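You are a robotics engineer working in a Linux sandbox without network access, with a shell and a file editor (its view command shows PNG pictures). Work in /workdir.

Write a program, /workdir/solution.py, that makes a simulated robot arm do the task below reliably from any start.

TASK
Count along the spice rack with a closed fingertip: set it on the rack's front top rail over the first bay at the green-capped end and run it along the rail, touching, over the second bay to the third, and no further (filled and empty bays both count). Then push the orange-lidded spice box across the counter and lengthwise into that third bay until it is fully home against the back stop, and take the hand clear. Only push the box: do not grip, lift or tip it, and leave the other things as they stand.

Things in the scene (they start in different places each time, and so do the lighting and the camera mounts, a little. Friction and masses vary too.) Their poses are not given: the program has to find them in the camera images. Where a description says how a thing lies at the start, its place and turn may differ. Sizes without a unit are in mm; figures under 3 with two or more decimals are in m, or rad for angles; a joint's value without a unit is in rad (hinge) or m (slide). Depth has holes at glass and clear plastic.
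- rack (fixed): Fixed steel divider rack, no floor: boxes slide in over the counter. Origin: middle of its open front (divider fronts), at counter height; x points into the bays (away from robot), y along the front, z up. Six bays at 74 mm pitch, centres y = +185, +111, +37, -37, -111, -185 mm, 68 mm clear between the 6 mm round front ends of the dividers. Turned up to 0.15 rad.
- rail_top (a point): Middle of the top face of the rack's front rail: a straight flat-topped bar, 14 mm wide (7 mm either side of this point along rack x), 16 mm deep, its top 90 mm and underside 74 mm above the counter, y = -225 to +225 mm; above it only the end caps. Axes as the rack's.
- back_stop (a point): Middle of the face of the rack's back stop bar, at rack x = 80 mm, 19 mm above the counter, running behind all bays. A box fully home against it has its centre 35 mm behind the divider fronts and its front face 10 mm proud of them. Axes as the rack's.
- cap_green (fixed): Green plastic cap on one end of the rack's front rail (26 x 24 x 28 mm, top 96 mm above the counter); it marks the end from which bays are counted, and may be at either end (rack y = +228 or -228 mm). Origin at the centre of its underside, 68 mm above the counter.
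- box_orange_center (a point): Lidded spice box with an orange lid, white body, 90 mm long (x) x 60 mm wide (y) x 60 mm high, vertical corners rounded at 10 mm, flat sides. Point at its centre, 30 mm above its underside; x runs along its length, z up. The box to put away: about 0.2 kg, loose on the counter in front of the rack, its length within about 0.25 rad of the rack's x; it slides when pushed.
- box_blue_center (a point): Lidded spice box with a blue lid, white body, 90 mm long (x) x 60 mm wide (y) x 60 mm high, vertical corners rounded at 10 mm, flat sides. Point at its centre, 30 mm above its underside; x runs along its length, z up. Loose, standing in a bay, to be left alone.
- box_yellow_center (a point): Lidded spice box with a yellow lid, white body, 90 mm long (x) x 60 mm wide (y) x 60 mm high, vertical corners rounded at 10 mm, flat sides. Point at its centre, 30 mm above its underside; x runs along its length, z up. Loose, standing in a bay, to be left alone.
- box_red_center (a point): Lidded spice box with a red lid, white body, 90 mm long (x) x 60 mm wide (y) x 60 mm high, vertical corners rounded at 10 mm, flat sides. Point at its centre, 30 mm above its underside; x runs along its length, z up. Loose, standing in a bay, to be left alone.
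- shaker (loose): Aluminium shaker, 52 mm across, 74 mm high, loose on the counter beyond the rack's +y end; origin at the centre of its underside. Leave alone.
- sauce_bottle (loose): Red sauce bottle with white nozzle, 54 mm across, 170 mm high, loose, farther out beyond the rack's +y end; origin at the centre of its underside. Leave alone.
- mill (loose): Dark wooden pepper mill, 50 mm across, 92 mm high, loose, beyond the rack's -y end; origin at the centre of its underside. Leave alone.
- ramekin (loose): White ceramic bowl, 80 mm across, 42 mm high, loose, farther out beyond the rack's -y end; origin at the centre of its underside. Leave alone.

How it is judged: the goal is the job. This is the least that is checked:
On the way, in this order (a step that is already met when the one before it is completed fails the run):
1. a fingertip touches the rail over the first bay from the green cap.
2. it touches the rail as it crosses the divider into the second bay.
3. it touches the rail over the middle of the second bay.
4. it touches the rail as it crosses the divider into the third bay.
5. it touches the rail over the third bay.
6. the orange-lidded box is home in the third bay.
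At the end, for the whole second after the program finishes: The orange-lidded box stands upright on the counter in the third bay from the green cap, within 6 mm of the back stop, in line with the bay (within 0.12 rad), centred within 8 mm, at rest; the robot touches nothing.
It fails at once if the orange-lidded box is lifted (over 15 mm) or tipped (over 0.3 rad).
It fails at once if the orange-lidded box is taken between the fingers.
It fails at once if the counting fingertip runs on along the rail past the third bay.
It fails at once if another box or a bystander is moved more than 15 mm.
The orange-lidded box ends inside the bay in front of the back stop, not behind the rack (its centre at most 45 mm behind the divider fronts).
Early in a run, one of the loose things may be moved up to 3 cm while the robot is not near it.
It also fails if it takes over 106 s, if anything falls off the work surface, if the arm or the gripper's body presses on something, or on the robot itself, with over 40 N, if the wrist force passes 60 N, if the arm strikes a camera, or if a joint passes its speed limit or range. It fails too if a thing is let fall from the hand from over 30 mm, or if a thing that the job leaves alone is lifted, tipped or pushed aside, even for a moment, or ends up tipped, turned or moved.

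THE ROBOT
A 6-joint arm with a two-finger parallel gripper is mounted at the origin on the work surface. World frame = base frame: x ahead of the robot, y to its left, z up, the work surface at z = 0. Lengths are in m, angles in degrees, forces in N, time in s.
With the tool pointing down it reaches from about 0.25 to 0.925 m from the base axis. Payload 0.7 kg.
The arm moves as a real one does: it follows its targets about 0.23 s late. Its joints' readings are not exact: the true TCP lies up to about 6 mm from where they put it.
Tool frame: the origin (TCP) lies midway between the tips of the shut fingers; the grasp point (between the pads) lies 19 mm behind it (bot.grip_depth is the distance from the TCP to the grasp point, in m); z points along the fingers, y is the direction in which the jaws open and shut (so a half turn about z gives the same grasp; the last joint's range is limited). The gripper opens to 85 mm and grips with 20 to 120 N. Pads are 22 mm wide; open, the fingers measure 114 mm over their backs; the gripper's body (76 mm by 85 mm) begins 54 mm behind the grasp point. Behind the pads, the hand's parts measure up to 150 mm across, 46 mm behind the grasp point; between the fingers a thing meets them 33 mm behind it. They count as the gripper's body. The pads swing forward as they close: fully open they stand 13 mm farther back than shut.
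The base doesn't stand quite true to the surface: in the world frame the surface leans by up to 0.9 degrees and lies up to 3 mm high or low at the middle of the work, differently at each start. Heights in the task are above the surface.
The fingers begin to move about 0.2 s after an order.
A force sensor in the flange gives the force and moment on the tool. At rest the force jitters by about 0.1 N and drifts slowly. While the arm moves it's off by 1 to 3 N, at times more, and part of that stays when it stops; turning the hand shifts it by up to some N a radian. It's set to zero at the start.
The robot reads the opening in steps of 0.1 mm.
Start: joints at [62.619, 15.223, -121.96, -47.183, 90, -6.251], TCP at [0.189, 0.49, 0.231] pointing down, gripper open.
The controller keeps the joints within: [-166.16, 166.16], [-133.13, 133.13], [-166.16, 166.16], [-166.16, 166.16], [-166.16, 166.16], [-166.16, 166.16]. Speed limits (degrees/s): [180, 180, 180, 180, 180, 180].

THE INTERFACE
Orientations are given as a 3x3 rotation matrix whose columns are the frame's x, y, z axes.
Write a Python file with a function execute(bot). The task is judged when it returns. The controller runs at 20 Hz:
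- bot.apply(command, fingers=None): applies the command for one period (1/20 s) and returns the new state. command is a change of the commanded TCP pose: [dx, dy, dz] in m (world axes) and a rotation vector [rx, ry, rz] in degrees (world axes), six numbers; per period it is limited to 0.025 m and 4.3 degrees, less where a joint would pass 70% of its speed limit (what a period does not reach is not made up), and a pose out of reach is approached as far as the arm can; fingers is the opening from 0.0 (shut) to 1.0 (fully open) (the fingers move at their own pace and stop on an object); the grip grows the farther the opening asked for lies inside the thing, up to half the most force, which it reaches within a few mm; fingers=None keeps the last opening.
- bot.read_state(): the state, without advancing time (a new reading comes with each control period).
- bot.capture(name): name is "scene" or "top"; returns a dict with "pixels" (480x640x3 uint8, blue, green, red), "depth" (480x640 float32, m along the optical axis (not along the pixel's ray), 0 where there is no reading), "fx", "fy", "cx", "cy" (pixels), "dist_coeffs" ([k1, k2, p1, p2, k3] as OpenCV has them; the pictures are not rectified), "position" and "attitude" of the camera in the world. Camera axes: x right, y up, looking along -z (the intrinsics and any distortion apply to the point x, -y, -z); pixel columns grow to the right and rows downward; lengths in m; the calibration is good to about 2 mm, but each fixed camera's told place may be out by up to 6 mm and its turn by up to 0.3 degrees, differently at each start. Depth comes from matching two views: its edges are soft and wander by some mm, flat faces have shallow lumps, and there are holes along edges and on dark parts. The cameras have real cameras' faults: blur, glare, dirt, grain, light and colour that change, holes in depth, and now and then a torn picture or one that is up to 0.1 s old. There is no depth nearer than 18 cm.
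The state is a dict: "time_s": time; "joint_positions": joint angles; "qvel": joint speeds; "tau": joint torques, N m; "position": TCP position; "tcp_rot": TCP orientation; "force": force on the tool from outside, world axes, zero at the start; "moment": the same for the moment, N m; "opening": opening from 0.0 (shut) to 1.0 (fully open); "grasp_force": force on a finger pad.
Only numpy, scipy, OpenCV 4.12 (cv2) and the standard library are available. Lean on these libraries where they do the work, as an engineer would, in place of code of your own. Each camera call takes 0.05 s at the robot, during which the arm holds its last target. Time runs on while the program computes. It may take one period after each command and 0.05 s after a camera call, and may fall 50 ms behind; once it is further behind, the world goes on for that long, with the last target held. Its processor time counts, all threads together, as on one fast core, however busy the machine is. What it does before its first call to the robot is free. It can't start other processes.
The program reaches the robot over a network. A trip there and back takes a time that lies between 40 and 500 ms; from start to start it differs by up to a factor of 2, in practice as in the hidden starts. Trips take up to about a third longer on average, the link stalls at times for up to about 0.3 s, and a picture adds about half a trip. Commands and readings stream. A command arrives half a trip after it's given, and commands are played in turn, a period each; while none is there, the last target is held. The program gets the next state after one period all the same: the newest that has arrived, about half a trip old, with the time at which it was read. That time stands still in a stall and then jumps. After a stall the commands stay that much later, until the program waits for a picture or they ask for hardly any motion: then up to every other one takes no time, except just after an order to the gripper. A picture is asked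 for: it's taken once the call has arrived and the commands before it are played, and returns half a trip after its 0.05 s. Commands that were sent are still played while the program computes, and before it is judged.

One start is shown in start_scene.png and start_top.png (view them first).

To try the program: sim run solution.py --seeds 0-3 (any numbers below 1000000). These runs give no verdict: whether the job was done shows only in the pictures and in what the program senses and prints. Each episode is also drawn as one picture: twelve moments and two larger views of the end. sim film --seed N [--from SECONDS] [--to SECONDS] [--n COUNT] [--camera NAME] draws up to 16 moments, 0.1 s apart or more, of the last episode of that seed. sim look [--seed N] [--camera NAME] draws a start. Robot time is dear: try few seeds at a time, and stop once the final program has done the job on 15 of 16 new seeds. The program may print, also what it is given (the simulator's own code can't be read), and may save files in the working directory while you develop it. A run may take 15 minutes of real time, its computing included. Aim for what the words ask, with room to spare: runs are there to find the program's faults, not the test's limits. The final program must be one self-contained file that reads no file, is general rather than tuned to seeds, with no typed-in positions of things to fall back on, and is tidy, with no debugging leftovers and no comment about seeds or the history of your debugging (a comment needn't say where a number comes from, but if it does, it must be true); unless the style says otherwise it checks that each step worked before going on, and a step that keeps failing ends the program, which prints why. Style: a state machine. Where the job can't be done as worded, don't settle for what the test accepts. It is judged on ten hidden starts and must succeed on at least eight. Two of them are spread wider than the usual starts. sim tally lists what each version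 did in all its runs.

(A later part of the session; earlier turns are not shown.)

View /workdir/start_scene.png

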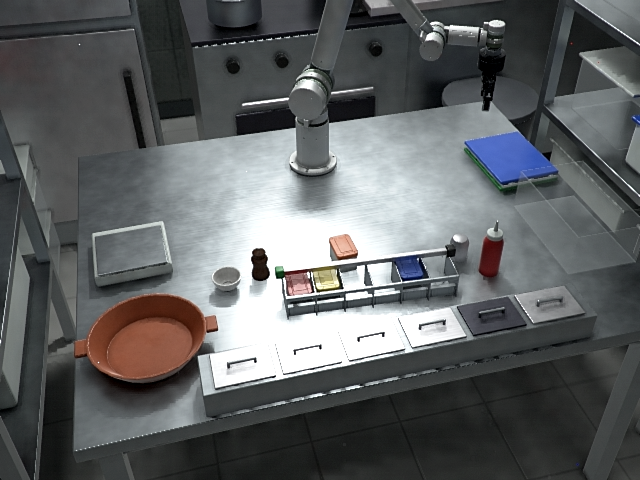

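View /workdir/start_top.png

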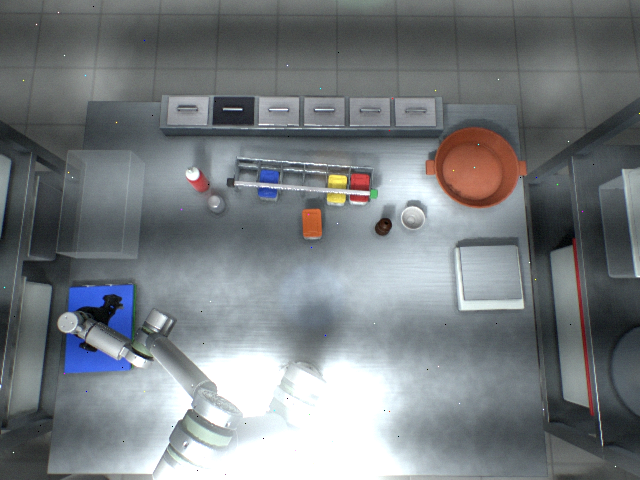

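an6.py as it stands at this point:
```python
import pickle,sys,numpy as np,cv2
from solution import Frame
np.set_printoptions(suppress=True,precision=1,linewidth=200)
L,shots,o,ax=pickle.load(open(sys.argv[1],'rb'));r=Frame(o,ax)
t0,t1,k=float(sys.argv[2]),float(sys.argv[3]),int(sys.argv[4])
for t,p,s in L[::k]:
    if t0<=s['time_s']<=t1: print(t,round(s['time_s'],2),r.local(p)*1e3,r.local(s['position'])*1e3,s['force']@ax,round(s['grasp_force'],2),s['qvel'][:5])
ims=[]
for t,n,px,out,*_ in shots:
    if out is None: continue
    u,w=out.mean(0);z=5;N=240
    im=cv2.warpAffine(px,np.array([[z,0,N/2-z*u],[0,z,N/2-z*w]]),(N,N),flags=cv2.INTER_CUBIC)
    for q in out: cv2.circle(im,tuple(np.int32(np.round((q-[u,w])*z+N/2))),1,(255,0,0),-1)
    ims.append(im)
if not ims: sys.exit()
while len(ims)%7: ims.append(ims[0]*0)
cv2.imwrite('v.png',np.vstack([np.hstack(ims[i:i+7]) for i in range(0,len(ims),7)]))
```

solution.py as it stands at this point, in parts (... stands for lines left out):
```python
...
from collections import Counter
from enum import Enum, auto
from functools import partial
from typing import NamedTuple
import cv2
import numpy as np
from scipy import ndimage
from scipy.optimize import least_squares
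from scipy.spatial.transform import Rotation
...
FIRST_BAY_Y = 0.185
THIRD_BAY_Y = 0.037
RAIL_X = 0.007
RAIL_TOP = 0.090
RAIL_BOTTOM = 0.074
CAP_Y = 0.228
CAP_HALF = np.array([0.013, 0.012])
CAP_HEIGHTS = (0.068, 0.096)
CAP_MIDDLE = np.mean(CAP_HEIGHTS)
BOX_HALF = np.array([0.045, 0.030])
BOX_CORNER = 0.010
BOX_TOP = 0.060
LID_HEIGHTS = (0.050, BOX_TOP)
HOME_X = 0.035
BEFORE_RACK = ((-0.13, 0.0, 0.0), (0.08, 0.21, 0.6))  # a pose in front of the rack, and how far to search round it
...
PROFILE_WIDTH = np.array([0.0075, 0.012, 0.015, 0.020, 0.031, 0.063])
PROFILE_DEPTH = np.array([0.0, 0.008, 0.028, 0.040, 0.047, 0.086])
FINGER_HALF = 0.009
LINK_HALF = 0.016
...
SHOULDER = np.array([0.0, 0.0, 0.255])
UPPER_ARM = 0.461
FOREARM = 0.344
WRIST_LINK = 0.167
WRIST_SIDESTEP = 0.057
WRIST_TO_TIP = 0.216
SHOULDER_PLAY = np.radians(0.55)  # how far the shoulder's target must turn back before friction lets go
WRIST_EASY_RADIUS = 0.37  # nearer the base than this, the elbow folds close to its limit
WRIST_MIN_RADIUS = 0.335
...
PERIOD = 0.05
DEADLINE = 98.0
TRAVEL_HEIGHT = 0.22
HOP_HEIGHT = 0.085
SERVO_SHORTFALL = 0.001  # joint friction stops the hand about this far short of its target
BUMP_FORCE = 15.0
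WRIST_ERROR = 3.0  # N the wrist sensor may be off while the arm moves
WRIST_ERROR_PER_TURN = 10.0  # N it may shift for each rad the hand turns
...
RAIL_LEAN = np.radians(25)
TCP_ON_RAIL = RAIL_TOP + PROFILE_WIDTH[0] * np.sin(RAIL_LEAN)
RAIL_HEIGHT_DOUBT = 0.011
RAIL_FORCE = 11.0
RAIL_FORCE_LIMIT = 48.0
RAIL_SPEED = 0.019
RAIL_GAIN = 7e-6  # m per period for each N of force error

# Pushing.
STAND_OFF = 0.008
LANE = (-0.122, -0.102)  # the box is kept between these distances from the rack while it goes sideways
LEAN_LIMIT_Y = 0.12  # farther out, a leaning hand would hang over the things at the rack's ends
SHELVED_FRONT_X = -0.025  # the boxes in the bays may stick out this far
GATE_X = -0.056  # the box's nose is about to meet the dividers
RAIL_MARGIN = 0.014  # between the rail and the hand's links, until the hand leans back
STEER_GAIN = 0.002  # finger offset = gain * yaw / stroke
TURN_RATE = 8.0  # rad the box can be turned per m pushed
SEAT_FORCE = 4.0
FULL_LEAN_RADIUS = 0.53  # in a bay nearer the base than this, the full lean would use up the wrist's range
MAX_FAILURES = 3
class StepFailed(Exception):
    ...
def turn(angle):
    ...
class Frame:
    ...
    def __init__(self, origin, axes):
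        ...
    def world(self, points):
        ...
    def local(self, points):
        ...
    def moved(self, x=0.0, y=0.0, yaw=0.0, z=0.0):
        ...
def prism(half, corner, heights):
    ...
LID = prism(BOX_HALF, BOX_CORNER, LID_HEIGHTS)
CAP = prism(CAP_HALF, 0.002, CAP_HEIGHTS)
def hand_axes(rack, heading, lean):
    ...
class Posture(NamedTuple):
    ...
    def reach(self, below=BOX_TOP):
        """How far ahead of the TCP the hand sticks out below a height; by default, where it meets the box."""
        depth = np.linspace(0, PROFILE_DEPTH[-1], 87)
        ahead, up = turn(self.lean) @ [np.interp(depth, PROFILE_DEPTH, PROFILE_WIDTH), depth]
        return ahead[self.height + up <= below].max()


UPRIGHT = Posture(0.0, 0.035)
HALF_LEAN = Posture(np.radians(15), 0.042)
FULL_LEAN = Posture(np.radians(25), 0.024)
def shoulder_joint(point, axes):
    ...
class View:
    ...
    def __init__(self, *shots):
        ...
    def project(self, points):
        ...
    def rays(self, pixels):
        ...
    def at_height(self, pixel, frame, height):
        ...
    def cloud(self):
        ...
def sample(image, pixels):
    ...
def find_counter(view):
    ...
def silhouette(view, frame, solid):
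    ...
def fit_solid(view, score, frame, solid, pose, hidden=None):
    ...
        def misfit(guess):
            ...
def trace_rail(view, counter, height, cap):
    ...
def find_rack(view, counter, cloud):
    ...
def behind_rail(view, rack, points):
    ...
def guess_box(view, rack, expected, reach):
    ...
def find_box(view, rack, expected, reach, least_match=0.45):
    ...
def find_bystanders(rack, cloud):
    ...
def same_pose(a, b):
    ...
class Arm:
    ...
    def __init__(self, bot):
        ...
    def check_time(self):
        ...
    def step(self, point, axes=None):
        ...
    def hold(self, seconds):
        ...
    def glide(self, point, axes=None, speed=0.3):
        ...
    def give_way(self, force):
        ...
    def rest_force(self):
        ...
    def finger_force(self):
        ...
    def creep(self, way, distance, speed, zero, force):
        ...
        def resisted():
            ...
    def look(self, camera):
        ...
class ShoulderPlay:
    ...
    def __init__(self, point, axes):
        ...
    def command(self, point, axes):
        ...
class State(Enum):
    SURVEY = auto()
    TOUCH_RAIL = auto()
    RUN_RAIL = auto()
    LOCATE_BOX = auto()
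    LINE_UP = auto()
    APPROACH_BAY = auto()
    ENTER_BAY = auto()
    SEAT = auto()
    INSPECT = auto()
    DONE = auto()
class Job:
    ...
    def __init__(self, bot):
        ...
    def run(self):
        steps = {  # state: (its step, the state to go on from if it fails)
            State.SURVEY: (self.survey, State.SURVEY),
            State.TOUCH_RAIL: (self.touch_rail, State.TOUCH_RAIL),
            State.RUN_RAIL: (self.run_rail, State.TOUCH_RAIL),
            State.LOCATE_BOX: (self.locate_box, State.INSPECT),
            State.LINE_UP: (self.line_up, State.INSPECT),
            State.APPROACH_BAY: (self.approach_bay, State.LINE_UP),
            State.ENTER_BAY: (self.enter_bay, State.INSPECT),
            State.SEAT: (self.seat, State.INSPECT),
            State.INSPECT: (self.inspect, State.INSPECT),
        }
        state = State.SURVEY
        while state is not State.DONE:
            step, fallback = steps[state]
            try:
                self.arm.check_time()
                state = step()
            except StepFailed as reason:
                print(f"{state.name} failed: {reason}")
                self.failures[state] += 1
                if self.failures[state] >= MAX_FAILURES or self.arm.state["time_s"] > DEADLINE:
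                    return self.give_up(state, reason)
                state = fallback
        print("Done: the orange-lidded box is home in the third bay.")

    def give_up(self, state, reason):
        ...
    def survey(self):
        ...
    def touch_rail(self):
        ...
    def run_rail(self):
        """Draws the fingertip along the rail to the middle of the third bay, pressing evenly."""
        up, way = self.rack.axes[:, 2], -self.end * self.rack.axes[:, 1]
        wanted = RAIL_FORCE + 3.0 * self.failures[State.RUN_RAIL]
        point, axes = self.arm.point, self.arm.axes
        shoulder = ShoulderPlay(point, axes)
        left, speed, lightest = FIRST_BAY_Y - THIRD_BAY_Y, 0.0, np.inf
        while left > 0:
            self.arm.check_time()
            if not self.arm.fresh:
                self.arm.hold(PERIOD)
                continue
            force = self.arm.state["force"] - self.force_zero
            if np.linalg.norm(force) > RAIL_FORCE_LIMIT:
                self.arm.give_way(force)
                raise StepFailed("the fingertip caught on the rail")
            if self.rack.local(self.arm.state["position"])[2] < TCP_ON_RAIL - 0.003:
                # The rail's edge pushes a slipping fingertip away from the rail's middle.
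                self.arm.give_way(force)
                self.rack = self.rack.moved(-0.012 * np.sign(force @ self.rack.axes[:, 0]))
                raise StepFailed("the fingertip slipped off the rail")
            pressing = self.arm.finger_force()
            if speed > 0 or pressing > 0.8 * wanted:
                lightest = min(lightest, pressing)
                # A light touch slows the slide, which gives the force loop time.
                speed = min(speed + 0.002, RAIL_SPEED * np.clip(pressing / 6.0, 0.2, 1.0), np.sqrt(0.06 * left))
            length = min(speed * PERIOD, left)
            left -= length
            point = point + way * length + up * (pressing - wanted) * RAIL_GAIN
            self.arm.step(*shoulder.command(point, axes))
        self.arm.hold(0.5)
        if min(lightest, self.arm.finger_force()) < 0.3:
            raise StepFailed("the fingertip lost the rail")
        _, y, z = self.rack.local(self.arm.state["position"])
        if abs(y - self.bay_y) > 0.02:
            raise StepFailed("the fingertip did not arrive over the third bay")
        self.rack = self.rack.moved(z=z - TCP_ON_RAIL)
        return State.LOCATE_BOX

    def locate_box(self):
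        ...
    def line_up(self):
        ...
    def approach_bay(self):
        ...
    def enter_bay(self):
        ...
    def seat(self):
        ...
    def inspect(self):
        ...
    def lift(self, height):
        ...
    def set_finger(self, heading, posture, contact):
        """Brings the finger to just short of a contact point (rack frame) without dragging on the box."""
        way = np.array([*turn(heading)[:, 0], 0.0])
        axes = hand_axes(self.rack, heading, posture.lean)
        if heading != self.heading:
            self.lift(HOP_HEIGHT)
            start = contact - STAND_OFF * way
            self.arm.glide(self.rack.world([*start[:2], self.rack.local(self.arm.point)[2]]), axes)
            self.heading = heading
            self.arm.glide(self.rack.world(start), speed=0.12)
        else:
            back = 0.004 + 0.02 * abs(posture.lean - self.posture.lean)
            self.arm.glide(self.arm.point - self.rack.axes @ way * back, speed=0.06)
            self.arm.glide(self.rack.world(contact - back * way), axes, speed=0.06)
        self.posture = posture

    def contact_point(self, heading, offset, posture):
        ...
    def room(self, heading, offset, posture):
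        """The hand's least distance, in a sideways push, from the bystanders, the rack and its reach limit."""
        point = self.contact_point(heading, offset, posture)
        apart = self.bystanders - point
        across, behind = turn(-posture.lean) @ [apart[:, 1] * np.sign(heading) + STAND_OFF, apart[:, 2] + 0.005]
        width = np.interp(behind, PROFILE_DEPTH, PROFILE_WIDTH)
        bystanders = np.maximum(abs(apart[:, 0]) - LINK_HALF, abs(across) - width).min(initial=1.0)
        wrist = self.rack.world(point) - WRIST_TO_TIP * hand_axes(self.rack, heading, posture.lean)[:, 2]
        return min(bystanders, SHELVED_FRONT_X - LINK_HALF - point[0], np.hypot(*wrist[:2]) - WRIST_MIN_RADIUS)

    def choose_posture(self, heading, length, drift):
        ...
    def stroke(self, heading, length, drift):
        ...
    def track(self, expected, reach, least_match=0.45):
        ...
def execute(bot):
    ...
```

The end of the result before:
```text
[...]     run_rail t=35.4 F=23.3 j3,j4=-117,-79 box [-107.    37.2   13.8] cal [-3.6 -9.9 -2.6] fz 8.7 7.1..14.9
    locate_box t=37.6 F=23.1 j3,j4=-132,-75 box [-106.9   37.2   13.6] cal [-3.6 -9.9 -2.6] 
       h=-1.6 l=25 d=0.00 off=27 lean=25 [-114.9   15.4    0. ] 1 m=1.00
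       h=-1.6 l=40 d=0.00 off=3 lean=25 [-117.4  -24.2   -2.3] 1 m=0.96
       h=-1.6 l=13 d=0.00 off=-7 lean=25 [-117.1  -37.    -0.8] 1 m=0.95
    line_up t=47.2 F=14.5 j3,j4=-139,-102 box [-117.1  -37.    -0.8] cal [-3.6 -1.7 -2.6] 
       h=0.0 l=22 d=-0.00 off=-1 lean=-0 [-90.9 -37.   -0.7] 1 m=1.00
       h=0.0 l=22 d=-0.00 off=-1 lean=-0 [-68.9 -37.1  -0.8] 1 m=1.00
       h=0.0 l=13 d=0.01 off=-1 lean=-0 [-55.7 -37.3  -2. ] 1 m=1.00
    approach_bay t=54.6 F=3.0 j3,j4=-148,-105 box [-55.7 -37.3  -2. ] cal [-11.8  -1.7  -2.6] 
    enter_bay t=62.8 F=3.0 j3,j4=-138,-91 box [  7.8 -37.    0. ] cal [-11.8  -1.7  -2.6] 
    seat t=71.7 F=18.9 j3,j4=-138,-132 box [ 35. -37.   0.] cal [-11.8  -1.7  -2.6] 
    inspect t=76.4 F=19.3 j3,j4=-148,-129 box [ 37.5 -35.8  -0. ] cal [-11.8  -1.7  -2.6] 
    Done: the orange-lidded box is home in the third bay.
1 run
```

```bash
cd /workdir; f=$(ls -t logs/*.pkl | head -1); python3 an6.py $f 38.6 42.5 2 | cut -c1-110; for g in $(ls -t logs/*.pkl | head -14); do python3 - $g <<'E'
import pickle,sys
L=pickle.load(open(sys.argv[1],'rb'))[0]
print(sys.argv[1],{t:round(2*max([l[2]['grasp_force'] for l in L if l[0]==t]+[0]),1) for t in('line_up','approach_bay','enter_bay')})
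E
done
```

```text
line_up 38.6 [-90.2  26.5 150. ] [-100.9  -31.   152.4] [ 1.5 -3.   0.2] 0.0 [ 21.    0.   -3.1  -9.7 -19. ]
line_up 38.7 [-87.3  41.9 150. ] [-98.4 -19.3 153.2] [ 1.5 -2.6  0.1] 0.0 [ 25.6   2.3  -2.4  -8.9 -24.2]
line_up 38.8 [-84.6  56.  150. ] [-95.8  -5.7 153.2] [ 1.1 -2.4 -0. ] 0.0 [ 29.1   3.3  -0.8  -6.1 -28. ]
line_up 38.9 [-82.3  68.  150. ] [-93.3   9.2 152.9] [ 1.7 -2.1  0.8] 0.0 [ 30.9   3.9   0.   -1.8 -30.1]
line_up 39.0 [-80.7  76.8 150. ] [-92.3  24.8 151.8] [ 1.5 -2.5 -0.1] 0.0 [ 30.8   4.2   0.2   0.1 -30.1]
line_up 39.1 [-79.7  81.6 150. ] [-90.   39.8 151.6] [ 1.4 -2.1  0.8] 0.0 [ 28.8   4.1   5.4   7.6 -28.4]
line_up 39.2 [-79.6  82.2 149.6] [-87.4  53.4 151.6] [ 1.1 -1.9 -0.3] 0.0 [ 25.    3.8   6.4  10.2 -24.8]
line_up 39.3 [-79.6  82.2 146.9] [-85.2  65.  151.7] [ 1.5 -1.1  0.4] 0.0 [ 19.7   3.1   6.1  10.3 -19.5]
line_up 39.4 [-79.6  82.2 141.7] [-83.5  73.6 151.7] [ 1.5 -1.2  0.5] 0.0 [ 12.9   2.5   5.3   8.3 -12.9]
line_up 39.5 [-79.6  82.2 134.5] [-81.7  78.6 151.5] [ 1.  -1.5  0. ] 0.0 [ 6.2  2.8  3.4  3.3 -6.5]
line_up 39.6 [-79.6  82.2 125.7] [-80.6  80.7 150. ] [ 1.3 -1.2  0.2] 0.0 [ 2.5  4.3  1.  -0.1 -3. ]
line_up 39.7 [-79.6  82.2 115.6] [-80.7  81.5 146.2] [ 0.7 -1.4  0.1] 0.0 [ 1.   7.   0.  -7.8 -1.3]
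line_up 39.8 [-79.6  82.2 104.5] [-78.7  81.9 141.9] [ 0.8 -1.3  0.6] 0.0 [  0.5   9.7  -0.  -11.9  -0.5]
line_up 39.9 [-79.6  82.2  92.9] [-76.9  82.3 135.6] [ 1.3 -1.4  0. ] 0.0 [  0.3  12.4  -2.7 -15.3  -0.2]
line_up 40.0 [-79.6  82.2  81.1] [-77.6  82.4 126.4] [ 0.5 -0.6  0.6] 0.0 [  0.3  14.9  -4.1 -17.5  -0.1]
line_up 40.1 [-79.6  82.2  69.5] [-78.1  82.4 116.2] [ 0.9 -1.   1.1] 0.0 [  0.1  16.7  -2.9 -19.2  -0.1]
line_up 40.2 [-79.6  82.2  58.4] [-78.   82.4 105.4] [ 1.8 -1.4  0.5] 0.0 [  0.   18.   -2.6 -20.5   0. ]
line_up 40.3 [-79.6  82.2  48.3] [-78.   82.5  94. ] [ 1.5 -1.7  0.2] 0.0 [  0.   18.9  -2.  -20.7   0. ]
line_up 40.4 [-79.6  82.2  39.5] [-78.   82.4  82.4] [ 2.1 -1.5  0.5] 0.0 [  0.   19.1  -1.4 -20.3  -0. ]
line_up 40.5 [-79.6  82.2  32.3] [-78.1  82.4  70.9] [ 1.  -1.5 -0. ] 0.0 [  0.   18.7  -0.8 -19.3   0. ]
line_up 40.6 [-79.6  82.2  27.1] [-78.2  82.4  60. ] [ 1.  -1.   0.2] 0.0 [  0.1  17.6  -0.2 -17.5  -0. ]
line_up 40.7 [-79.6  82.2  24.4] [-78.1  82.3  50.3] [-1.8  2.6 14.2] 7.92 [  0.7  14.2   0.4 -21.7  -5.6]
line_up 40.8 [-79.6  82.   24. ] [-78.7  82.1  41.5] [ 0.9 -0.8 -0. ] 0.0 [  0.   13.9  -0.2 -11.9   0.1]
line_up 40.9 [-79.6  80.6  24. ] [-79.4  82.2  34. ] [ 1.8 -1.1  0.5] 0.0 [-0.  10.3  0.  -9.8  0.3]
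line_up 41.0 [-79.6  77.9  24. ] [-79.9  82.2  28.8] [ 1.3 -1.4  0.3] 0.0 [ 0.   6.4  0.  -6.1  0.1]
line_up 41.1 [-79.6  74.5  24. ] [-80.2  82.3  26.1] [ 1.1 -1.7  0.3] 0.0 [ 0.   2.9 -0.  -3.4  0.1]
line_up 41.2 [-79.6  70.4  24. ] [-80.   82.3  25.2] [ 1.1 -1.4  0.5] 0.0 [ 0.   1.3  0.  -2.5  0. ]
line_up 41.3 [-79.6  66.2  24. ] [-79.5  82.3  25. ] [ 0.6 -1.2  0.4] 0.0 [-0.3  0.9  0.  -2.9  0.2]
line_up 41.4 [-79.6  62.   24. ] [-78.8  80.6  25. ] [ 0.9 -0.8  0.4] 0.35 [-3.6  1.   0.1 -3.4  0.2]
line_up 41.5 [-79.6  58.2  24. ] [-78.5  76.7  25. ] [ 1.5 -0.3  0.4] 0.2 [-5.1  1.1 -1.2 -3.8 -0. ]
line_up 41.6 [-79.6  55.1  24. ] [-78.8  72.   24.9] [ 1.3 -0.8  0.7] 0.23 [-5.4  1.1 -1.2 -3.9 -0. ]
line_up 41.7 [-79.6  53.   24. ] [-79.1  67.3  24.7] [ 1.7 -0.7  0.3] 0.22 [-5.2  1.1 -1.1 -4.1 -0. ]
line_up 41.8 [-79.6  52.2  24. ] [-79.2  62.9  24.6] [ 1.3 -0.6  0.5] 0.23 [-4.7  1.1 -0.9 -3.9  0.1]
line_up 41.9 [-79.6  52.2  24. ] [-79.3  59.1  24.5] [ 1.1 -1.2  0.2] 0.21 [-3.9  0.9 -0.8 -3.3  0. ]
line_up 42.0 [-79.6  52.2  24. ] [-79.4  56.1  24.4] [ 1.2 -0.9  0.4] 0.22 [-2.9  0.7 -0.5 -2.4  0. ]
line_up 42.1 [-79.6  52.2  24. ] [-79.5  54.2  24.4] [ 1.6 -0.6  0.5] 0.21 [-1.6  0.4 -0.3 -1.3 -0.1]
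logs/r597_-60.pkl {'line_up': 15.8, 'approach_bay': 0.6, 'enter_bay': 0.6}
logs/r592_24.pkl {'line_up': 1.3, 'approach_bay': 0.9, 'enter_bay': 0.6}
logs/r534_-122.pkl {'line_up': 1.7, 'approach_bay': 0.6, 'enter_bay': 0.8}
logs/r565_52.pkl {'line_up': 0.8, 'approach_bay': 0.7, 'enter_bay': 0.6}
logs/r570_-6.pkl {'line_up': 1.5, 'approach_bay': 1.5, 'enter_bay': 0.8}
logs/r597_-47.pkl {'line_up': 1.1, 'approach_bay': 0.8, 'enter_bay': 0.8}
logs/r500_-56.pkl {'line_up': 0.9, 'approach_bay': 1.4, 'enter_bay': 0.5}
logs/r512_40.pkl {'line_up': 0.7, 'approach_bay': 1.1, 'enter_bay': 0.5}
logs/r564_-158.pkl {'line_up': 0.8, 'approach_bay': 0.7, 'enter_bay': 0.7}
logs/r538_58.pkl {'line_up': 0.9, 'approach_bay': 3.1, 'enter_bay': 0.5}
logs/r598_-47.pkl {'line_up': 1.1, 'approach_bay': 0.9, 'enter_bay': 0.8}
logs/r615_-31.pkl {'line_up': 0.7, 'approach_bay': 0.5, 'enter_bay': 0.5}
logs/r614_-42.pkl {'line_up': 1.4, 'approach_bay': 0.6, 'enter_bay': 0.6}
logs/r624_122.pkl {'line_up': 0.7, 'approach_bay': 3.7, 'enter_bay': 0.9}
```

```bash
cd /workdir; python3 - <<'E'
s=open('solution.py').read()
def R(a,b):
    global s
    assert s.count(a)==1,a
    s=s.replace(a,b)
R("STAND_OFF = 0.008\n","STAND_OFF = 0.008  # least gap between finger and box while the hand comes down\nTIP_STAND_OFF = 0.023  # the same for the TCP, so that the tip cannot land on the lid\n")
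R("""        return ahead[self.height + up <= below].max()
""","""        return ahead[self.height + up <= below].max()

    def stand_off(self):
        \"\"\"How far short of contact the hand comes down.\"\"\"
        return max(STAND_OFF, TIP_STAND_OFF - self.reach())
""")
R("contact - STAND_OFF * way","contact - posture.stand_off() * way")
R("""        across, behind = turn(-posture.lean) @ [apart[:, 1] * np.sign(heading) + STAND_OFF, apart[:, 2] + 0.005]
""","""        ahead = apart[:, 1] * np.sign(heading) + posture.stand_off()
        across, behind = turn(-posture.lean) @ [ahead, apart[:, 2] + 0.005]
""")
R("""        print("Done: the orange-lidded box is home in the third bay.")
""","""        x, y, yaw = self.box - [HOME_X, self.bay_y, 0.0]
        print(f"The box is home in the third bay, seen {1000 * x:+.1f} mm in depth, "
              f"{1000 * y:+.1f} mm sideways and {yaw:+.3f} rad from the ideal pose.")
""")
R("""        self.rack = self.rack.moved(z=z - TCP_ON_RAIL)
""","""        self.rack = self.rack.moved(z=z - TCP_ON_RAIL)
        print(f"Counted to the third bay, pressing on the rail with at least {lightest:.1f} N.")
""")
open('solution.py','w').write(s)
E
cat solution.py; awk 'length>120' solution.py; python3 -m pyflakes solution.py 2>&1 | head
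```

```text
"""Count three bays along the spice rack's rail, then push the orange-lidded box home into the third.

The top camera measures the rack and the box while the arm is parked. The scene camera, registered
to it on the box's lid, follows the box between push strokes. The box is pushed with the flat back
of one shut finger: first on a long side until it is in line with the bay, then on its end.

Lengths are in m and angles in rad. A box pose is (x, y, yaw) in the rack's frame.
"""
from collections import Counter
from enum import Enum, auto
from functools import partial
from typing import NamedTuple

import cv2
import numpy as np
from scipy import ndimage
from scipy.optimize import least_squares
from scipy.spatial.transform import Rotation

# Rack and box.
FIRST_BAY_Y = 0.185
THIRD_BAY_Y = 0.037
RAIL_X = 0.007
RAIL_TOP = 0.090
RAIL_BOTTOM = 0.074
CAP_Y = 0.228
CAP_HALF = np.array([0.013, 0.012])
CAP_HEIGHTS = (0.068, 0.096)
CAP_MIDDLE = np.mean(CAP_HEIGHTS)
BOX_HALF = np.array([0.045, 0.030])
BOX_CORNER = 0.010
BOX_TOP = 0.060
LID_HEIGHTS = (0.050, BOX_TOP)
HOME_X = 0.035
BEFORE_RACK = ((-0.13, 0.0, 0.0), (0.08, 0.21, 0.6))  # a pose in front of the rack, and how far to search round it

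# Hand. The shut hand's profile is its half width along the jaws against the distance behind the tip.
PROFILE_WIDTH = np.array([0.0075, 0.012, 0.015, 0.020, 0.031, 0.063])
PROFILE_DEPTH = np.array([0.0, 0.008, 0.028, 0.040, 0.047, 0.086])
FINGER_HALF = 0.009
LINK_HALF = 0.016

# Arm, with link lengths fitted to its joint and TCP readings.
SHOULDER = np.array([0.0, 0.0, 0.255])
UPPER_ARM = 0.461
FOREARM = 0.344
WRIST_LINK = 0.167
WRIST_SIDESTEP = 0.057
WRIST_TO_TIP = 0.216
SHOULDER_PLAY = np.radians(0.55)  # how far the shoulder's target must turn back before friction lets go
WRIST_EASY_RADIUS = 0.37  # nearer the base than this, the elbow folds close to its limit
WRIST_MIN_RADIUS = 0.335

# Motion.
PERIOD = 0.05
DEADLINE = 98.0
TRAVEL_HEIGHT = 0.22
HOP_HEIGHT = 0.085
SERVO_SHORTFALL = 0.001  # joint friction stops the hand about this far short of its target
BUMP_FORCE = 15.0
WRIST_ERROR = 3.0  # N the wrist sensor may be off while the arm moves
WRIST_ERROR_PER_TURN = 10.0  # N it may shift for each rad the hand turns

# Counting.
RAIL_LEAN = np.radians(25)
TCP_ON_RAIL = RAIL_TOP + PROFILE_WIDTH[0] * np.sin(RAIL_LEAN)
RAIL_HEIGHT_DOUBT = 0.011
RAIL_FORCE = 11.0
RAIL_FORCE_LIMIT = 48.0
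RAIL_SPEED = 0.019
RAIL_GAIN = 7e-6  # m per period for each N of force error

# Pushing.
STAND_OFF = 0.008  # least gap between finger and box while the hand comes down
TIP_STAND_OFF = 0.023  # the same for the TCP, so that the tip cannot land on the lid
LANE = (-0.122, -0.102)  # the box is kept between these distances from the rack while it goes sideways
LEAN_LIMIT_Y = 0.12  # farther out, a leaning hand would hang over the things at the rack's ends
SHELVED_FRONT_X = -0.025  # the boxes in the bays may stick out this far
GATE_X = -0.056  # the box's nose is about to meet the dividers
RAIL_MARGIN = 0.014  # between the rail and the hand's links, until the hand leans back
STEER_GAIN = 0.002  # finger offset = gain * yaw / stroke
TURN_RATE = 8.0  # rad the box can be turned per m pushed
SEAT_FORCE = 4.0
FULL_LEAN_RADIUS = 0.53  # in a bay nearer the base than this, the full lean would use up the wrist's range

MAX_FAILURES = 3


class StepFailed(Exception):
    """A step did not have the effect it should have had."""


# ---------------------------------------------------------------- geometry

def turn(angle):
    """Planar rotation matrix."""
    c, s = np.cos(angle), np.sin(angle)
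    return np.array([[c, -s], [s, c]])


class Frame:
    """A frame on the counter, with z along the counter's normal."""

    def __init__(self, origin, axes):
        self.origin, self.axes = np.array(origin, float), axes

    def world(self, points):
        return self.origin + np.asarray(points) @ self.axes.T

    def local(self, points):
        return (np.asarray(points) - self.origin) @ self.axes

    def moved(self, x=0.0, y=0.0, yaw=0.0, z=0.0):
        return Frame(self.world([x, y, z]), self.axes @ Rotation.from_rotvec([0, 0, yaw]).as_matrix())


def prism(half, corner, heights):
    """Vertices of an upright prism over a rounded rectangle."""
    arcs = []
    for quarter, signs in enumerate([(1, 1), (-1, 1), (-1, -1), (1, -1)]):
        angles = (quarter + np.linspace(0, 1, 4)) * np.pi / 2
        arcs.append((half - corner) * signs + corner * np.c_[np.cos(angles), np.sin(angles)])
    return np.array([(x, y, z) for z in heights for x, y in np.vstack(arcs)])


LID = prism(BOX_HALF, BOX_CORNER, LID_HEIGHTS)
CAP = prism(CAP_HALF, 0.002, CAP_HEIGHTS)


def hand_axes(rack, heading, lean):
    """Tool orientation with a finger's back facing the heading and the hand leaning away from it."""
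    upright = np.array([[0, 1, 0], [1, 0, 0], [0, 0, -1.0]])
    axes = rack.axes @ Rotation.from_euler("ZY", [heading, -lean]).as_matrix() @ upright
    # Of the two equivalent half turns, take the one that keeps the last joint well inside its range.
    return axes if axes[:, 0] @ (rack.axes @ [1, 1, 0]) > 0 else axes * [-1, -1, 1]


class Posture(NamedTuple):
    """How the hand is held for a push: its lean away from the box, and the TCP's height."""

    lean: float
    height: float

    def reach(self, below=BOX_TOP):
        """How far ahead of the TCP the hand sticks out below a height; by default, where it meets the box."""
        depth = np.linspace(0, PROFILE_DEPTH[-1], 87)
        ahead, up = turn(self.lean) @ [np.interp(depth, PROFILE_DEPTH, PROFILE_WIDTH), depth]
        return ahead[self.height + up <= below].max()

    def stand_off(self):
        """How far short of contact the hand comes down."""
        return max(STAND_OFF, TIP_STAND_OFF - self.reach())


UPRIGHT = Posture(0.0, 0.035)
HALF_LEAN = Posture(np.radians(15), 0.042)
FULL_LEAN = Posture(np.radians(25), 0.024)


def shoulder_joint(point, axes):
    """The shoulder joint's angle for a tool pose, and its axis; turning about that lowers the hand."""
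    wrist = point - WRIST_TO_TIP * axes[:, 2] - SHOULDER
    bearing = np.arctan2(wrist[1], wrist[0]) - np.arcsin(WRIST_SIDESTEP / np.hypot(*wrist[:2]))
    outward, axis, up = Rotation.from_rotvec([0, 0, bearing]).as_matrix().T
    link = np.cross(axes[:, 2], axis)
    forearm_end = wrist - WRIST_LINK * link / np.linalg.norm(link)
    r, z = forearm_end @ outward, forearm_end @ up
    span = np.hypot(r, z)
    return np.arctan2(r, z) - np.arccos((UPPER_ARM ** 2 + span ** 2 - FOREARM ** 2) / (2 * UPPER_ARM * span)), axis


# ---------------------------------------------------------------- vision

class View:
    """The median of a few pictures from one camera, and that camera's geometry."""

    def __init__(self, *shots):
        shot = shots[0]
        pixels = np.median([s["pixels"] for s in shots], axis=0) if len(shots) > 1 else shot["pixels"]
        self.blue, self.green, self.red = cv2.split(pixels.astype(np.float32))
        self.warmth = (self.red - self.blue) * np.sqrt(200 / (self.red + 20))
        self.depths = np.array([s["depth"] for s in shots])
        self.matrix = np.array([[shot["fx"], 0, shot["cx"]], [0, shot["fy"], shot["cy"]], [0, 0, 1.0]])
        self.distortion = np.asarray(shot["dist_coeffs"], float)
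        self.position = np.asarray(shot["position"], float)
        self.axes = np.asarray(shot["attitude"], float) * [1, -1, -1]

    def project(self, points):
        seen = (np.reshape(points, (-1, 3)) - self.position) @ self.axes
        pixels = cv2.projectPoints(seen, np.zeros(3), np.zeros(3), self.matrix, self.distortion)[0]
        return pixels.reshape(*np.shape(points)[:-1], 2)

    def rays(self, pixels):
        flat = cv2.undistortPoints(np.reshape(pixels, (-1, 1, 2)).astype(float), self.matrix, self.distortion)
        return np.c_[flat[:, 0], np.ones(len(flat))] @ self.axes.T

    def at_height(self, pixel, frame, height):
        """Where a pixel's ray crosses a height above the counter, as xy in the frame."""
        eye, ray = frame.local(self.position), self.rays(pixel)[0] @ frame.axes
        return eye[:2] + ray[:2] * (height - eye[2]) / ray[2]

    def cloud(self):
        """World point of every pixel, NaN where there is no depth."""
        count = (self.depths > 0).sum(axis=0)
        depth = np.where(count > 0, self.depths.sum(axis=0) / np.maximum(count, 1), np.nan)
        rows, cols = np.indices(depth.shape)
        return self.position + self.rays(np.dstack([cols, rows])).reshape(*depth.shape, 3) * depth[..., None]


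def sample(image, pixels):
    return ndimage.map_coordinates(image, [pixels[..., 1], pixels[..., 0]], order=1, mode="nearest")


def find_counter(view):
    """The counter's frame, and every pixel's world point.

    The depth's scale is less certain than the counter's height, so it is set to put the middle of
    the work at z = 0.
    """
    cloud = view.cloud()
    middle = np.array([0.55, 0.0, 0.0])
    near = cloud[::4, ::4].reshape(-1, 3) - middle
    near = near[(abs(near) < [0.3, 0.45, 0.04]).all(axis=1)]
    if len(near) < 300:
        raise StepFailed("the counter is not in view")
    terms = np.c_[near[:, :2], np.ones(len(near))]
    slope_x, slope_y, level = least_squares(lambda w: terms @ w - near[:, 2], np.zeros(3),
                                            loss="cauchy", f_scale=0.004).x
    counter = Frame(middle, Rotation.from_rotvec([slope_y, -slope_x, 0.0]).as_matrix())
    return counter, view.position + (cloud - view.position) * view.position[2] / (view.position[2] - level)


def silhouette(view, frame, solid):
    """Points along a convex solid's silhouette, a pixel apart, and their outward directions in the picture."""
    pixels = view.project(frame.world(solid))
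    hull = cv2.convexHull(pixels.astype(np.float32), returnPoints=False)[:, 0]
    points, normals = [], []
    for a, b in zip(hull, np.roll(hull, -1)):
        edge = pixels[b] - pixels[a]
        length = np.linalg.norm(edge)
        count = round(length)
        for index in range(count):
            points.append(solid[a] + (index + 0.5) / count * (solid[b] - solid[a]))
            normals.append(np.array([edge[1], -edge[0]]) / length)
    return np.array(points), np.array(normals)


def fit_solid(view, score, frame, solid, pose, hidden=None):
    """Fits a solid's (x, y, yaw) to the edges where the score image falls off.

    Returns the pose and the share of the visible silhouette that lies on such an edge.
    """
    start = np.array(pose)
    for reach in (3.0, 2.0, 2.0):
        points, normals = silhouette(view, frame.moved(*pose), solid)
        placed = frame.moved(*pose).world(points)
        pixels = view.project(placed)
        steps = np.arange(-reach - 1, reach + 1.01, 0.25)
        profiles = sample(score, pixels[:, None] + normals[:, None] * steps[:, None])
        falls = -ndimage.gaussian_filter1d(profiles, 2.5, axis=1, order=1, mode="nearest")[:, 4:-4]
        strength = falls.max(axis=1)
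        weights = np.clip(falls - 0.6 * strength[:, None], 0, None) + 1e-9
        edges = pixels + normals * (weights @ steps[4:-4] / weights.sum(axis=1))[:, None]
        visible = np.ones(len(points), bool) if hidden is None else ~hidden(placed)
        keep = visible & (strength > max(0.2 * np.percentile(strength, 75), 0.5))
        # A shadow's edge on the solid falls off too, but not down to the level of the surroundings.
        ground, top = np.percentile(profiles[:, -1], 30), np.percentile(profiles[:, 0], 70)
        keep &= profiles[:, -1] < ground + 0.4 * (top - ground)
        if keep.sum() < 10:
            return pose, 0.0

        def misfit(guess):
            """Edge distances, less a common swell that stands for blur and glare and is kept small.

            A weak pull to the starting pose holds any direction that the visible edges leave free.
            """
            model, swell = view.project(frame.moved(*guess[:3]).world(points[keep])), guess[3]
            distances = ((model - edges[keep]) * normals[keep]).sum(axis=1) + swell
            return np.r_[distances, np.full(8, swell), (guess[:3] - start) / [0.01, 0.01, 0.3]]

        fit = least_squares(misfit, [*pose, 0.0], x_scale=[0.001, 0.001, 0.03, 0.3],
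                            loss="cauchy", f_scale=0.5, xtol=1e-4, ftol=1e-4)
        pose = fit.x[:3]
    return pose, (abs(fit.fun[:keep.sum()]) < 0.8).sum() / visible.sum()


def trace_rail(view, counter, height, cap):
    """The rail that best fits the height image from a cap: its score, the rack's yaw and the cap's end."""
    yaws = np.arange(-0.4, 0.4, 0.005)
    along = np.linspace(0.02, 2 * CAP_Y, 60)
    found = []
    for end in (1, -1):
        xy = cap - end * np.c_[-np.sin(yaws), np.cos(yaws)][:, None] * along[:, None]
        pixels = view.project(counter.world(np.dstack([xy, np.full(xy.shape[:2], CAP_MIDDLE)])))
        scores = np.exp(-((sample(height, pixels) - RAIL_TOP) / 0.02) ** 2).mean(axis=1)
        scores = ndimage.gaussian_filter1d(scores, 2)
        found.append((scores.max(), yaws[scores.argmax()], end))
    return max(found)


def find_rack(view, counter, cloud):
    """The rack's frame, from the rail and its end caps, and the sign of rack y at the green one."""
    height = cv2.dilate(np.nan_to_num(counter.local(cloud)[..., 2]).astype(np.float32), np.ones((3, 3)))
    greenness = view.green - np.maximum(view.red, view.blue)
    smooth = cv2.GaussianBlur(greenness, (0, 0), 2.5)
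    peaks = (smooth == ndimage.maximum_filter(smooth, 15)) & (smooth > np.median(smooth) + 8)
    rows, cols = np.nonzero(peaks & (abs(height - RAIL_TOP) < 0.03))
    for index in np.argsort(-smooth[rows, cols])[:5]:
        green_cap = view.at_height([cols[index], rows[index]], counter, CAP_MIDDLE)
        score, yaw, end = trace_rail(view, counter, height, green_cap)
        if score > 0.65:
            break
    else:
        raise StepFailed("no rail with a green cap is in view")
    green_cap, green_match = fit_solid(view, greenness, counter, CAP, [*green_cap, yaw])
    darkness = -np.sqrt(200 * np.max([view.blue, view.green, view.red], axis=0))
    far_end = green_cap[:2] - turn(yaw) @ [0, 2 * end * CAP_Y]
    black_cap, black_match = fit_solid(view, darkness, counter, CAP, [*far_end, yaw])
    span = end * (green_cap - black_cap)[:2]
    if min(green_match, black_match) > 0.5 and abs(np.linalg.norm(span) - 2 * CAP_Y) < 0.007:
        rail = counter.moved(*(green_cap + black_cap)[:2] / 2, np.arctan2(-span[0], span[1]))
    elif green_match > 0.5:
        rail = counter.moved(*green_cap[:2], yaw).moved(y=-end * CAP_Y)
    elif black_match > 0.5:
        rail = counter.moved(*black_cap[:2], yaw).moved(y=end * CAP_Y)
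    else:
        raise StepFailed("the rail's end caps are not clear in the picture")
    return rail.moved(-RAIL_X), end


def behind_rail(view, rack, points):
    """Which world points the rail hides from the camera."""
    points = rack.local(points)
    sight = rack.local(view.position) - points
< truncated lines 335-584 >
...ack = rack.moved(*shift * [0.3, 0.5])
        self.bystanders = find_bystanders(rack, cloud)
        return State.TOUCH_RAIL

    def touch_rail(self):
        """Sets the fingertip on the rail over the first bay, the hand leaning the way it will go."""
        spot = [RAIL_X, self.end * FIRST_BAY_Y]
        up = self.rack.axes[:, 2]
        self.lift(RAIL_TOP + 0.04)
        over = self.rack.world([*spot, self.rack.local(self.arm.point)[2]])
        self.arm.glide(over, hand_axes(self.rack, self.end * np.pi / 2, RAIL_LEAN), speed=0.4)
        doubt = 0.005 if self.failures[State.RUN_RAIL] else RAIL_HEIGHT_DOUBT
        self.arm.glide(self.rack.world([*spot, TCP_ON_RAIL + doubt]), speed=0.2)
        self.force_zero = self.arm.rest_force()
        if self.arm.state["opening"] > 0.03:
            raise StepFailed("the fingers did not shut")
        if not self.arm.creep(-up, 2 * doubt + 0.004, 0.003, self.force_zero, 1.5):
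            self.rack = self.rack.moved(0.014 * (-2) ** self.failures[State.TOUCH_RAIL])
            raise StepFailed("the fingertip missed the rail")
        self.rack = self.rack.moved(z=self.rack.local(self.arm.state["position"])[2] - TCP_ON_RAIL)
        return State.RUN_RAIL

    def run_rail(self):
        """Draws the fingertip along the rail to the middle of the third bay, pressing evenly."""
        up, way = self.rack.axes[:, 2], -self.end * self.rack.axes[:, 1]
        wanted = RAIL_FORCE + 3.0 * self.failures[State.RUN_RAIL]
        point, axes = self.arm.point, self.arm.axes
        shoulder = ShoulderPlay(point, axes)
        left, speed, lightest = FIRST_BAY_Y - THIRD_BAY_Y, 0.0, np.inf
        while left > 0:
            self.arm.check_time()
            if not self.arm.fresh:
                self.arm.hold(PERIOD)
                continue
            force = self.arm.state["force"] - self.force_zero
            if np.linalg.norm(force) > RAIL_FORCE_LIMIT:
                self.arm.give_way(force)
                raise StepFailed("the fingertip caught on the rail")
            if self.rack.local(self.arm.state["position"])[2] < TCP_ON_RAIL - 0.003:
                # The rail's edge pushes a slipping fingertip away from the rail's middle.
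                self.arm.give_way(force)
                self.rack = self.rack.moved(-0.012 * np.sign(force @ self.rack.axes[:, 0]))
                raise StepFailed("the fingertip slipped off the rail")
            pressing = self.arm.finger_force()
            if speed > 0 or pressing > 0.8 * wanted:
                lightest = min(lightest, pressing)
                # A light touch slows the slide, which gives the force loop time.
                speed = min(speed + 0.002, RAIL_SPEED * np.clip(pressing / 6.0, 0.2, 1.0), np.sqrt(0.06 * left))
            length = min(speed * PERIOD, left)
            left -= length
            point = point + way * length + up * (pressing - wanted) * RAIL_GAIN
            self.arm.step(*shoulder.command(point, axes))
        self.arm.hold(0.5)
        if min(lightest, self.arm.finger_force()) < 0.3:
            raise StepFailed("the fingertip lost the rail")
        _, y, z = self.rack.local(self.arm.state["position"])
        if abs(y - self.bay_y) > 0.02:
            raise StepFailed("the fingertip did not arrive over the third bay")
        self.rack = self.rack.moved(z=z - TCP_ON_RAIL)
        print(f"Counted to the third bay, pressing on the rail with at least {lightest:.1f} N.")
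        return State.LOCATE_BOX

    def locate_box(self):
        """Looks again from over the box, as the loose things may have been moved meanwhile."""
        self.lift(RAIL_TOP + 0.03)
        self.arm.glide(self.rack.world([np.mean(LANE), self.bay_y, 0.15]), hand_axes(self.rack, np.pi / 2, 0.0))
        self.track(self.box, (0.045, 0.045, 0.4))
        _, cloud = find_counter(View(self.bot.capture("top")))
        self.bystanders = np.vstack([self.bystanders, find_bystanders(self.rack_seen["top"], cloud)])
        return State.LINE_UP

    def line_up(self):
        """Pushes the box sideways until it stands square in front of the bay."""
        for _ in range(16):
            x, y, yaw = self.box
            if abs(y - self.bay_y) < 0.0025 and abs(yaw) < 0.07:
                return State.APPROACH_BAY
            # Turning the box takes distance: if too little is left, go half of it past and come back.
            turning = max(abs(yaw) - 0.04, 0.0) / TURN_RATE
            sign = np.sign(self.heading or self.bay_y - y) or 1.0
            for sign in (sign, -sign):
                ahead = sign * (self.bay_y - y)
                length = max(ahead, (ahead + turning) / 2)
                if length > 0.001:
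                    break
            length = min(length, 0.025 if abs(yaw) > 0.06 else 0.04)
            drift = np.clip((np.clip(x, *LANE) - x) / max(ahead, 0.05), -0.2, 0.2)
            self.stroke(sign * np.pi / 2, length, -sign * drift)
        raise StepFailed("the box did not come into line with the bay")

    def approach_bay(self):
        """Pushes the box on its end up to the dividers, checking that its nose stays on the bay."""
        for _ in range(10):
            x, y, yaw = self.box
            if abs(y + BOX_HALF[0] * yaw - self.bay_y) > 0.0065 or abs(yaw) > 0.14:
                raise StepFailed("the box strayed from the bay's line")
            if x > GATE_X - 0.004 and self.heading == 0.0 and self.touching:
                return State.ENTER_BAY
            length = np.clip(GATE_X - x, 0.003, 0.022)
            self.stroke(0.0, length, np.clip((self.bay_y - y) / max(length, 0.015), -0.12, 0.12))
        raise StepFailed("the box did not reach the bay")

    def enter_bay(self):
        """Pushes the box in between the dividers, slowly enough to stop if it jams."""
        self.set_finger(0.0, self.posture, self.contact_point(0.0, 0.0, self.posture))
        zero = self.arm.rest_force()
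        tcp_x = -RAIL_MARGIN - self.posture.reach(below=RAIL_TOP)
        path = self.rack.world([tcp_x, self.bay_y, self.posture.height]) - self.arm.point
        length = np.linalg.norm(path)
        if self.arm.creep(path / length, length, 0.010, zero, SEAT_FORCE):
            raise StepFailed("the box jammed between the dividers")
        self.box = np.array([tcp_x + self.posture.reach() + BOX_HALF[0], self.bay_y, 0.0])
        return State.SEAT

    def seat(self):
        """Leans the hand back, clear of the rail, and pushes until the back stop resists."""
        radius = np.hypot(*self.rack.world([0.0, self.bay_y, 0.0])[:2])
        posture = FULL_LEAN if radius > FULL_LEAN_RADIUS else HALF_LEAN
        behind = BOX_HALF[0] + posture.reach()
        self.set_finger(0.0, posture, self.contact_point(0.0, 0.0, posture))
        zero = self.arm.rest_force()
        nearly = max(HOME_X - 0.014 - behind, self.rack.local(self.arm.point)[0])
        self.arm.glide(self.rack.world([nearly, self.bay_y, posture.height]), speed=0.025)
        if not self.arm.creep(self.rack.axes[:, 0], 0.032, 0.0045, zero, SEAT_FORCE):
            raise StepFailed("the back stop was not felt")
        if self.rack.local(self.arm.state["position"])[0] + behind < HOME_X - 0.012:
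            raise StepFailed("the box stopped short of the back stop")
        self.box, self.seated = np.array([HOME_X, self.bay_y, 0.0]), True
        return State.INSPECT

    def inspect(self):
        """Takes the hand clear, measures the box from above and decides what is left to do."""
        self.lift(TRAVEL_HEIGHT)
        self.arm.glide(*self.parking, speed=0.45)
        in_bay = self.box[0] > GATE_X - 0.01
        region = ((-0.02, self.bay_y, 0.0), (0.06, 0.02, 0.3)) if in_bay else BEFORE_RACK
        self.box = find_box(self.arm.look("top"), self.rack_seen["top"], *region)
        x, y, yaw = self.box
        if not self.seated:
            return State.SEAT if x > -BOX_HALF[0] + 0.015 else State.LINE_UP
        # The stop is felt more exactly than it is seen; the picture confirms it to within its own error.
        if abs(x - HOME_X) > 0.006 or abs(y - self.bay_y) > 0.007 or abs(yaw) > 0.11:
            self.seated = False
            raise StepFailed("the box is not seen standing square against the back stop")
        return State.DONE

    # Moves shared by the states.

    def lift(self, height):
        """Backs the finger off the box, if it is at it, and raises it to at least a height."""
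        point = self.rack.local(self.arm.point)
        if self.heading is not None:
            by_rail = self.heading == 0.0 and point[0] > -0.07
            point[:2] -= turn(self.heading)[:, 0] * (0.035 if by_rail else 0.005)
            self.heading, self.touching = None, False
            self.arm.glide(self.rack.world(point), speed=0.12)
        if point[2] < height:
            self.arm.glide(self.rack.world([*point[:2], height]), speed=0.22)

    def set_finger(self, heading, posture, contact):
        """Brings the finger to just short of a contact point (rack frame) without dragging on the box."""
        way = np.array([*turn(heading)[:, 0], 0.0])
        axes = hand_axes(self.rack, heading, posture.lean)
        if heading != self.heading:
            self.lift(HOP_HEIGHT)
            start = contact - posture.stand_off() * way
            self.arm.glide(self.rack.world([*start[:2], self.rack.local(self.arm.point)[2]]), axes)
            self.heading = heading
            self.arm.glide(self.rack.world(start), speed=0.12)
        else:
            back = 0.004 + 0.02 * abs(posture.lean - self.posture.lean)
            self.arm.glide(self.arm.point - self.rack.axes @ way * back, speed=0.06)
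            self.arm.glide(self.rack.world(contact - back * way), axes, speed=0.06)
        self.posture = posture

    def contact_point(self, heading, offset, posture):
        """Where the TCP is (rack frame) when the finger meets the box, offset to the left of its centre."""
        depth, yaw = BOX_HALF[1 if heading else 0], self.box[2]
        face = (depth + offset * np.sin(yaw) + FINGER_HALF * abs(np.sin(yaw))) / np.cos(yaw)
        xy = self.box[:2] + turn(heading) @ [-face - posture.reach(), offset]
        return np.array([*xy, posture.height])

    def room(self, heading, offset, posture):
        """The hand's least distance, in a sideways push, from the bystanders, the rack and its reach limit."""
        point = self.contact_point(heading, offset, posture)
        apart = self.bystanders - point
        ahead = apart[:, 1] * np.sign(heading) + posture.stand_off()
        across, behind = turn(-posture.lean) @ [ahead, apart[:, 2] + 0.005]
        width = np.interp(behind, PROFILE_DEPTH, PROFILE_WIDTH)
        bystanders = np.maximum(abs(apart[:, 0]) - LINK_HALF, abs(across) - width).min(initial=1.0)
        wrist = self.rack.world(point) - WRIST_TO_TIP * hand_axes(self.rack, heading, posture.lean)[:, 2]
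        return min(bystanders, SHELVED_FRONT_X - LINK_HALF - point[0], np.hypot(*wrist[:2]) - WRIST_MIN_RADIUS)

    def choose_posture(self, heading, length, drift):
        """The finger's place along the box's face, and the hand's posture.

        The finger goes in line with the push, shifted to turn the box square. Beside the box the hand
        leans away, out of the camera's sight line, if there is room; behind it, it leans forward as
        far as it takes to keep the wrist away from the base.
        """
        depth, half = BOX_HALF[::-1] if heading else BOX_HALF
        limit = half - BOX_CORNER - FINGER_HALF - 0.002
        wanted = np.clip(STEER_GAIN * self.box[2] / max(length, 0.012) - drift * depth, -limit, limit)
        point = self.contact_point(heading, wanted, UPRIGHT)
        if not heading:
            lacking = WRIST_EASY_RADIUS + STAND_OFF - np.hypot(*self.rack.world(point)[:2])
            return wanted, UPRIGHT._replace(lean=-np.arcsin(np.clip(lacking / WRIST_TO_TIP, 0.0, 0.35)))
        if abs(point[1]) < LEAN_LIMIT_Y and self.room(heading, wanted, FULL_LEAN) > 0.015:
            return wanted, FULL_LEAN
        options = []
        for offset in np.r_[wanted, np.linspace(-limit, limit, 13)]:
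            room = self.room(heading, offset, UPRIGHT)
            options.append((min(room, 0.010) - 0.2 * abs(offset - wanted), room, offset))
        _, room, offset = max(options)
        if room < -0.002:
            raise StepFailed("there is no room for the hand beside the box")
        return offset, UPRIGHT

    def stroke(self, heading, length, drift):
        """Pushes the box a length along a heading, drifting left by a share of that, and looks at the result."""
        self.arm.check_time()
        way, left = turn(heading).T
        offset, posture = self.choose_posture(heading, length, drift)
        held_offset = (self.rack.local(self.arm.point) - self.box)[:2] @ left
        if heading == self.heading and not self.touching:
            length = max(length, 0.005)
        elif heading != self.heading and abs(heading) not in self.felt_headings:
            length = max(length - 0.004, 0.0)  # the face may be nearer than the cameras say
        if heading == self.heading and abs(offset - held_offset) < 0.004 and abs(posture.lean - self.posture.lean) < 0.02:
            offset = held_offset
        else:
            self.set_finger(heading, posture, self.contact_point(heading, offset, posture))
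        before, shove = self.box, np.array([*(length + SERVO_SHORTFALL) * (way + drift * left), 0.0])
        self.arm.glide(self.rack.world(self.contact_point(heading, offset, self.posture) + shove), speed=0.045)
        try:
            self.track(before + shove, (0.01, 0.018, 0.25) if heading else (0.018, 0.01, 0.25), least_match=0.6)
        except StepFailed:
            self.lift(0.14)
            self.track(before + shove, (0.03, 0.03, 0.4))
            return

        # The finger is at the box's face or short of it, which shows where the rack is for the arm.
        if self.arm.finger_force() > 0.1 or (self.box - before)[:2] @ way > 0.0025:
            self.touching = True
            self.felt_headings.add(abs(heading))
        point = self.rack.local(self.arm.point)
        offset = (point - self.box)[:2] @ left
        excess = (point - self.contact_point(heading, offset, self.posture))[:2] @ way - SERVO_SHORTFALL
        if self.touching or excess > 0:
            self.rack = self.rack.moved(*excess * way)

    def track(self, expected, reach, least_match=0.45):
        """Measures the box with the scene camera, with one more picture if the first is spoilt."""
        try:
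            self.box = find_box(self.arm.look("scene"), self.rack_seen["scene"], expected, reach, least_match)
        except StepFailed:
            self.box = find_box(self.arm.look("scene"), self.rack_seen["scene"], expected, reach, least_match)


def execute(bot):
    Job(bot).run()
        if heading == self.heading and abs(offset - held_offset) < 0.004 and abs(posture.lean - self.posture.lean) < 0.02:
```

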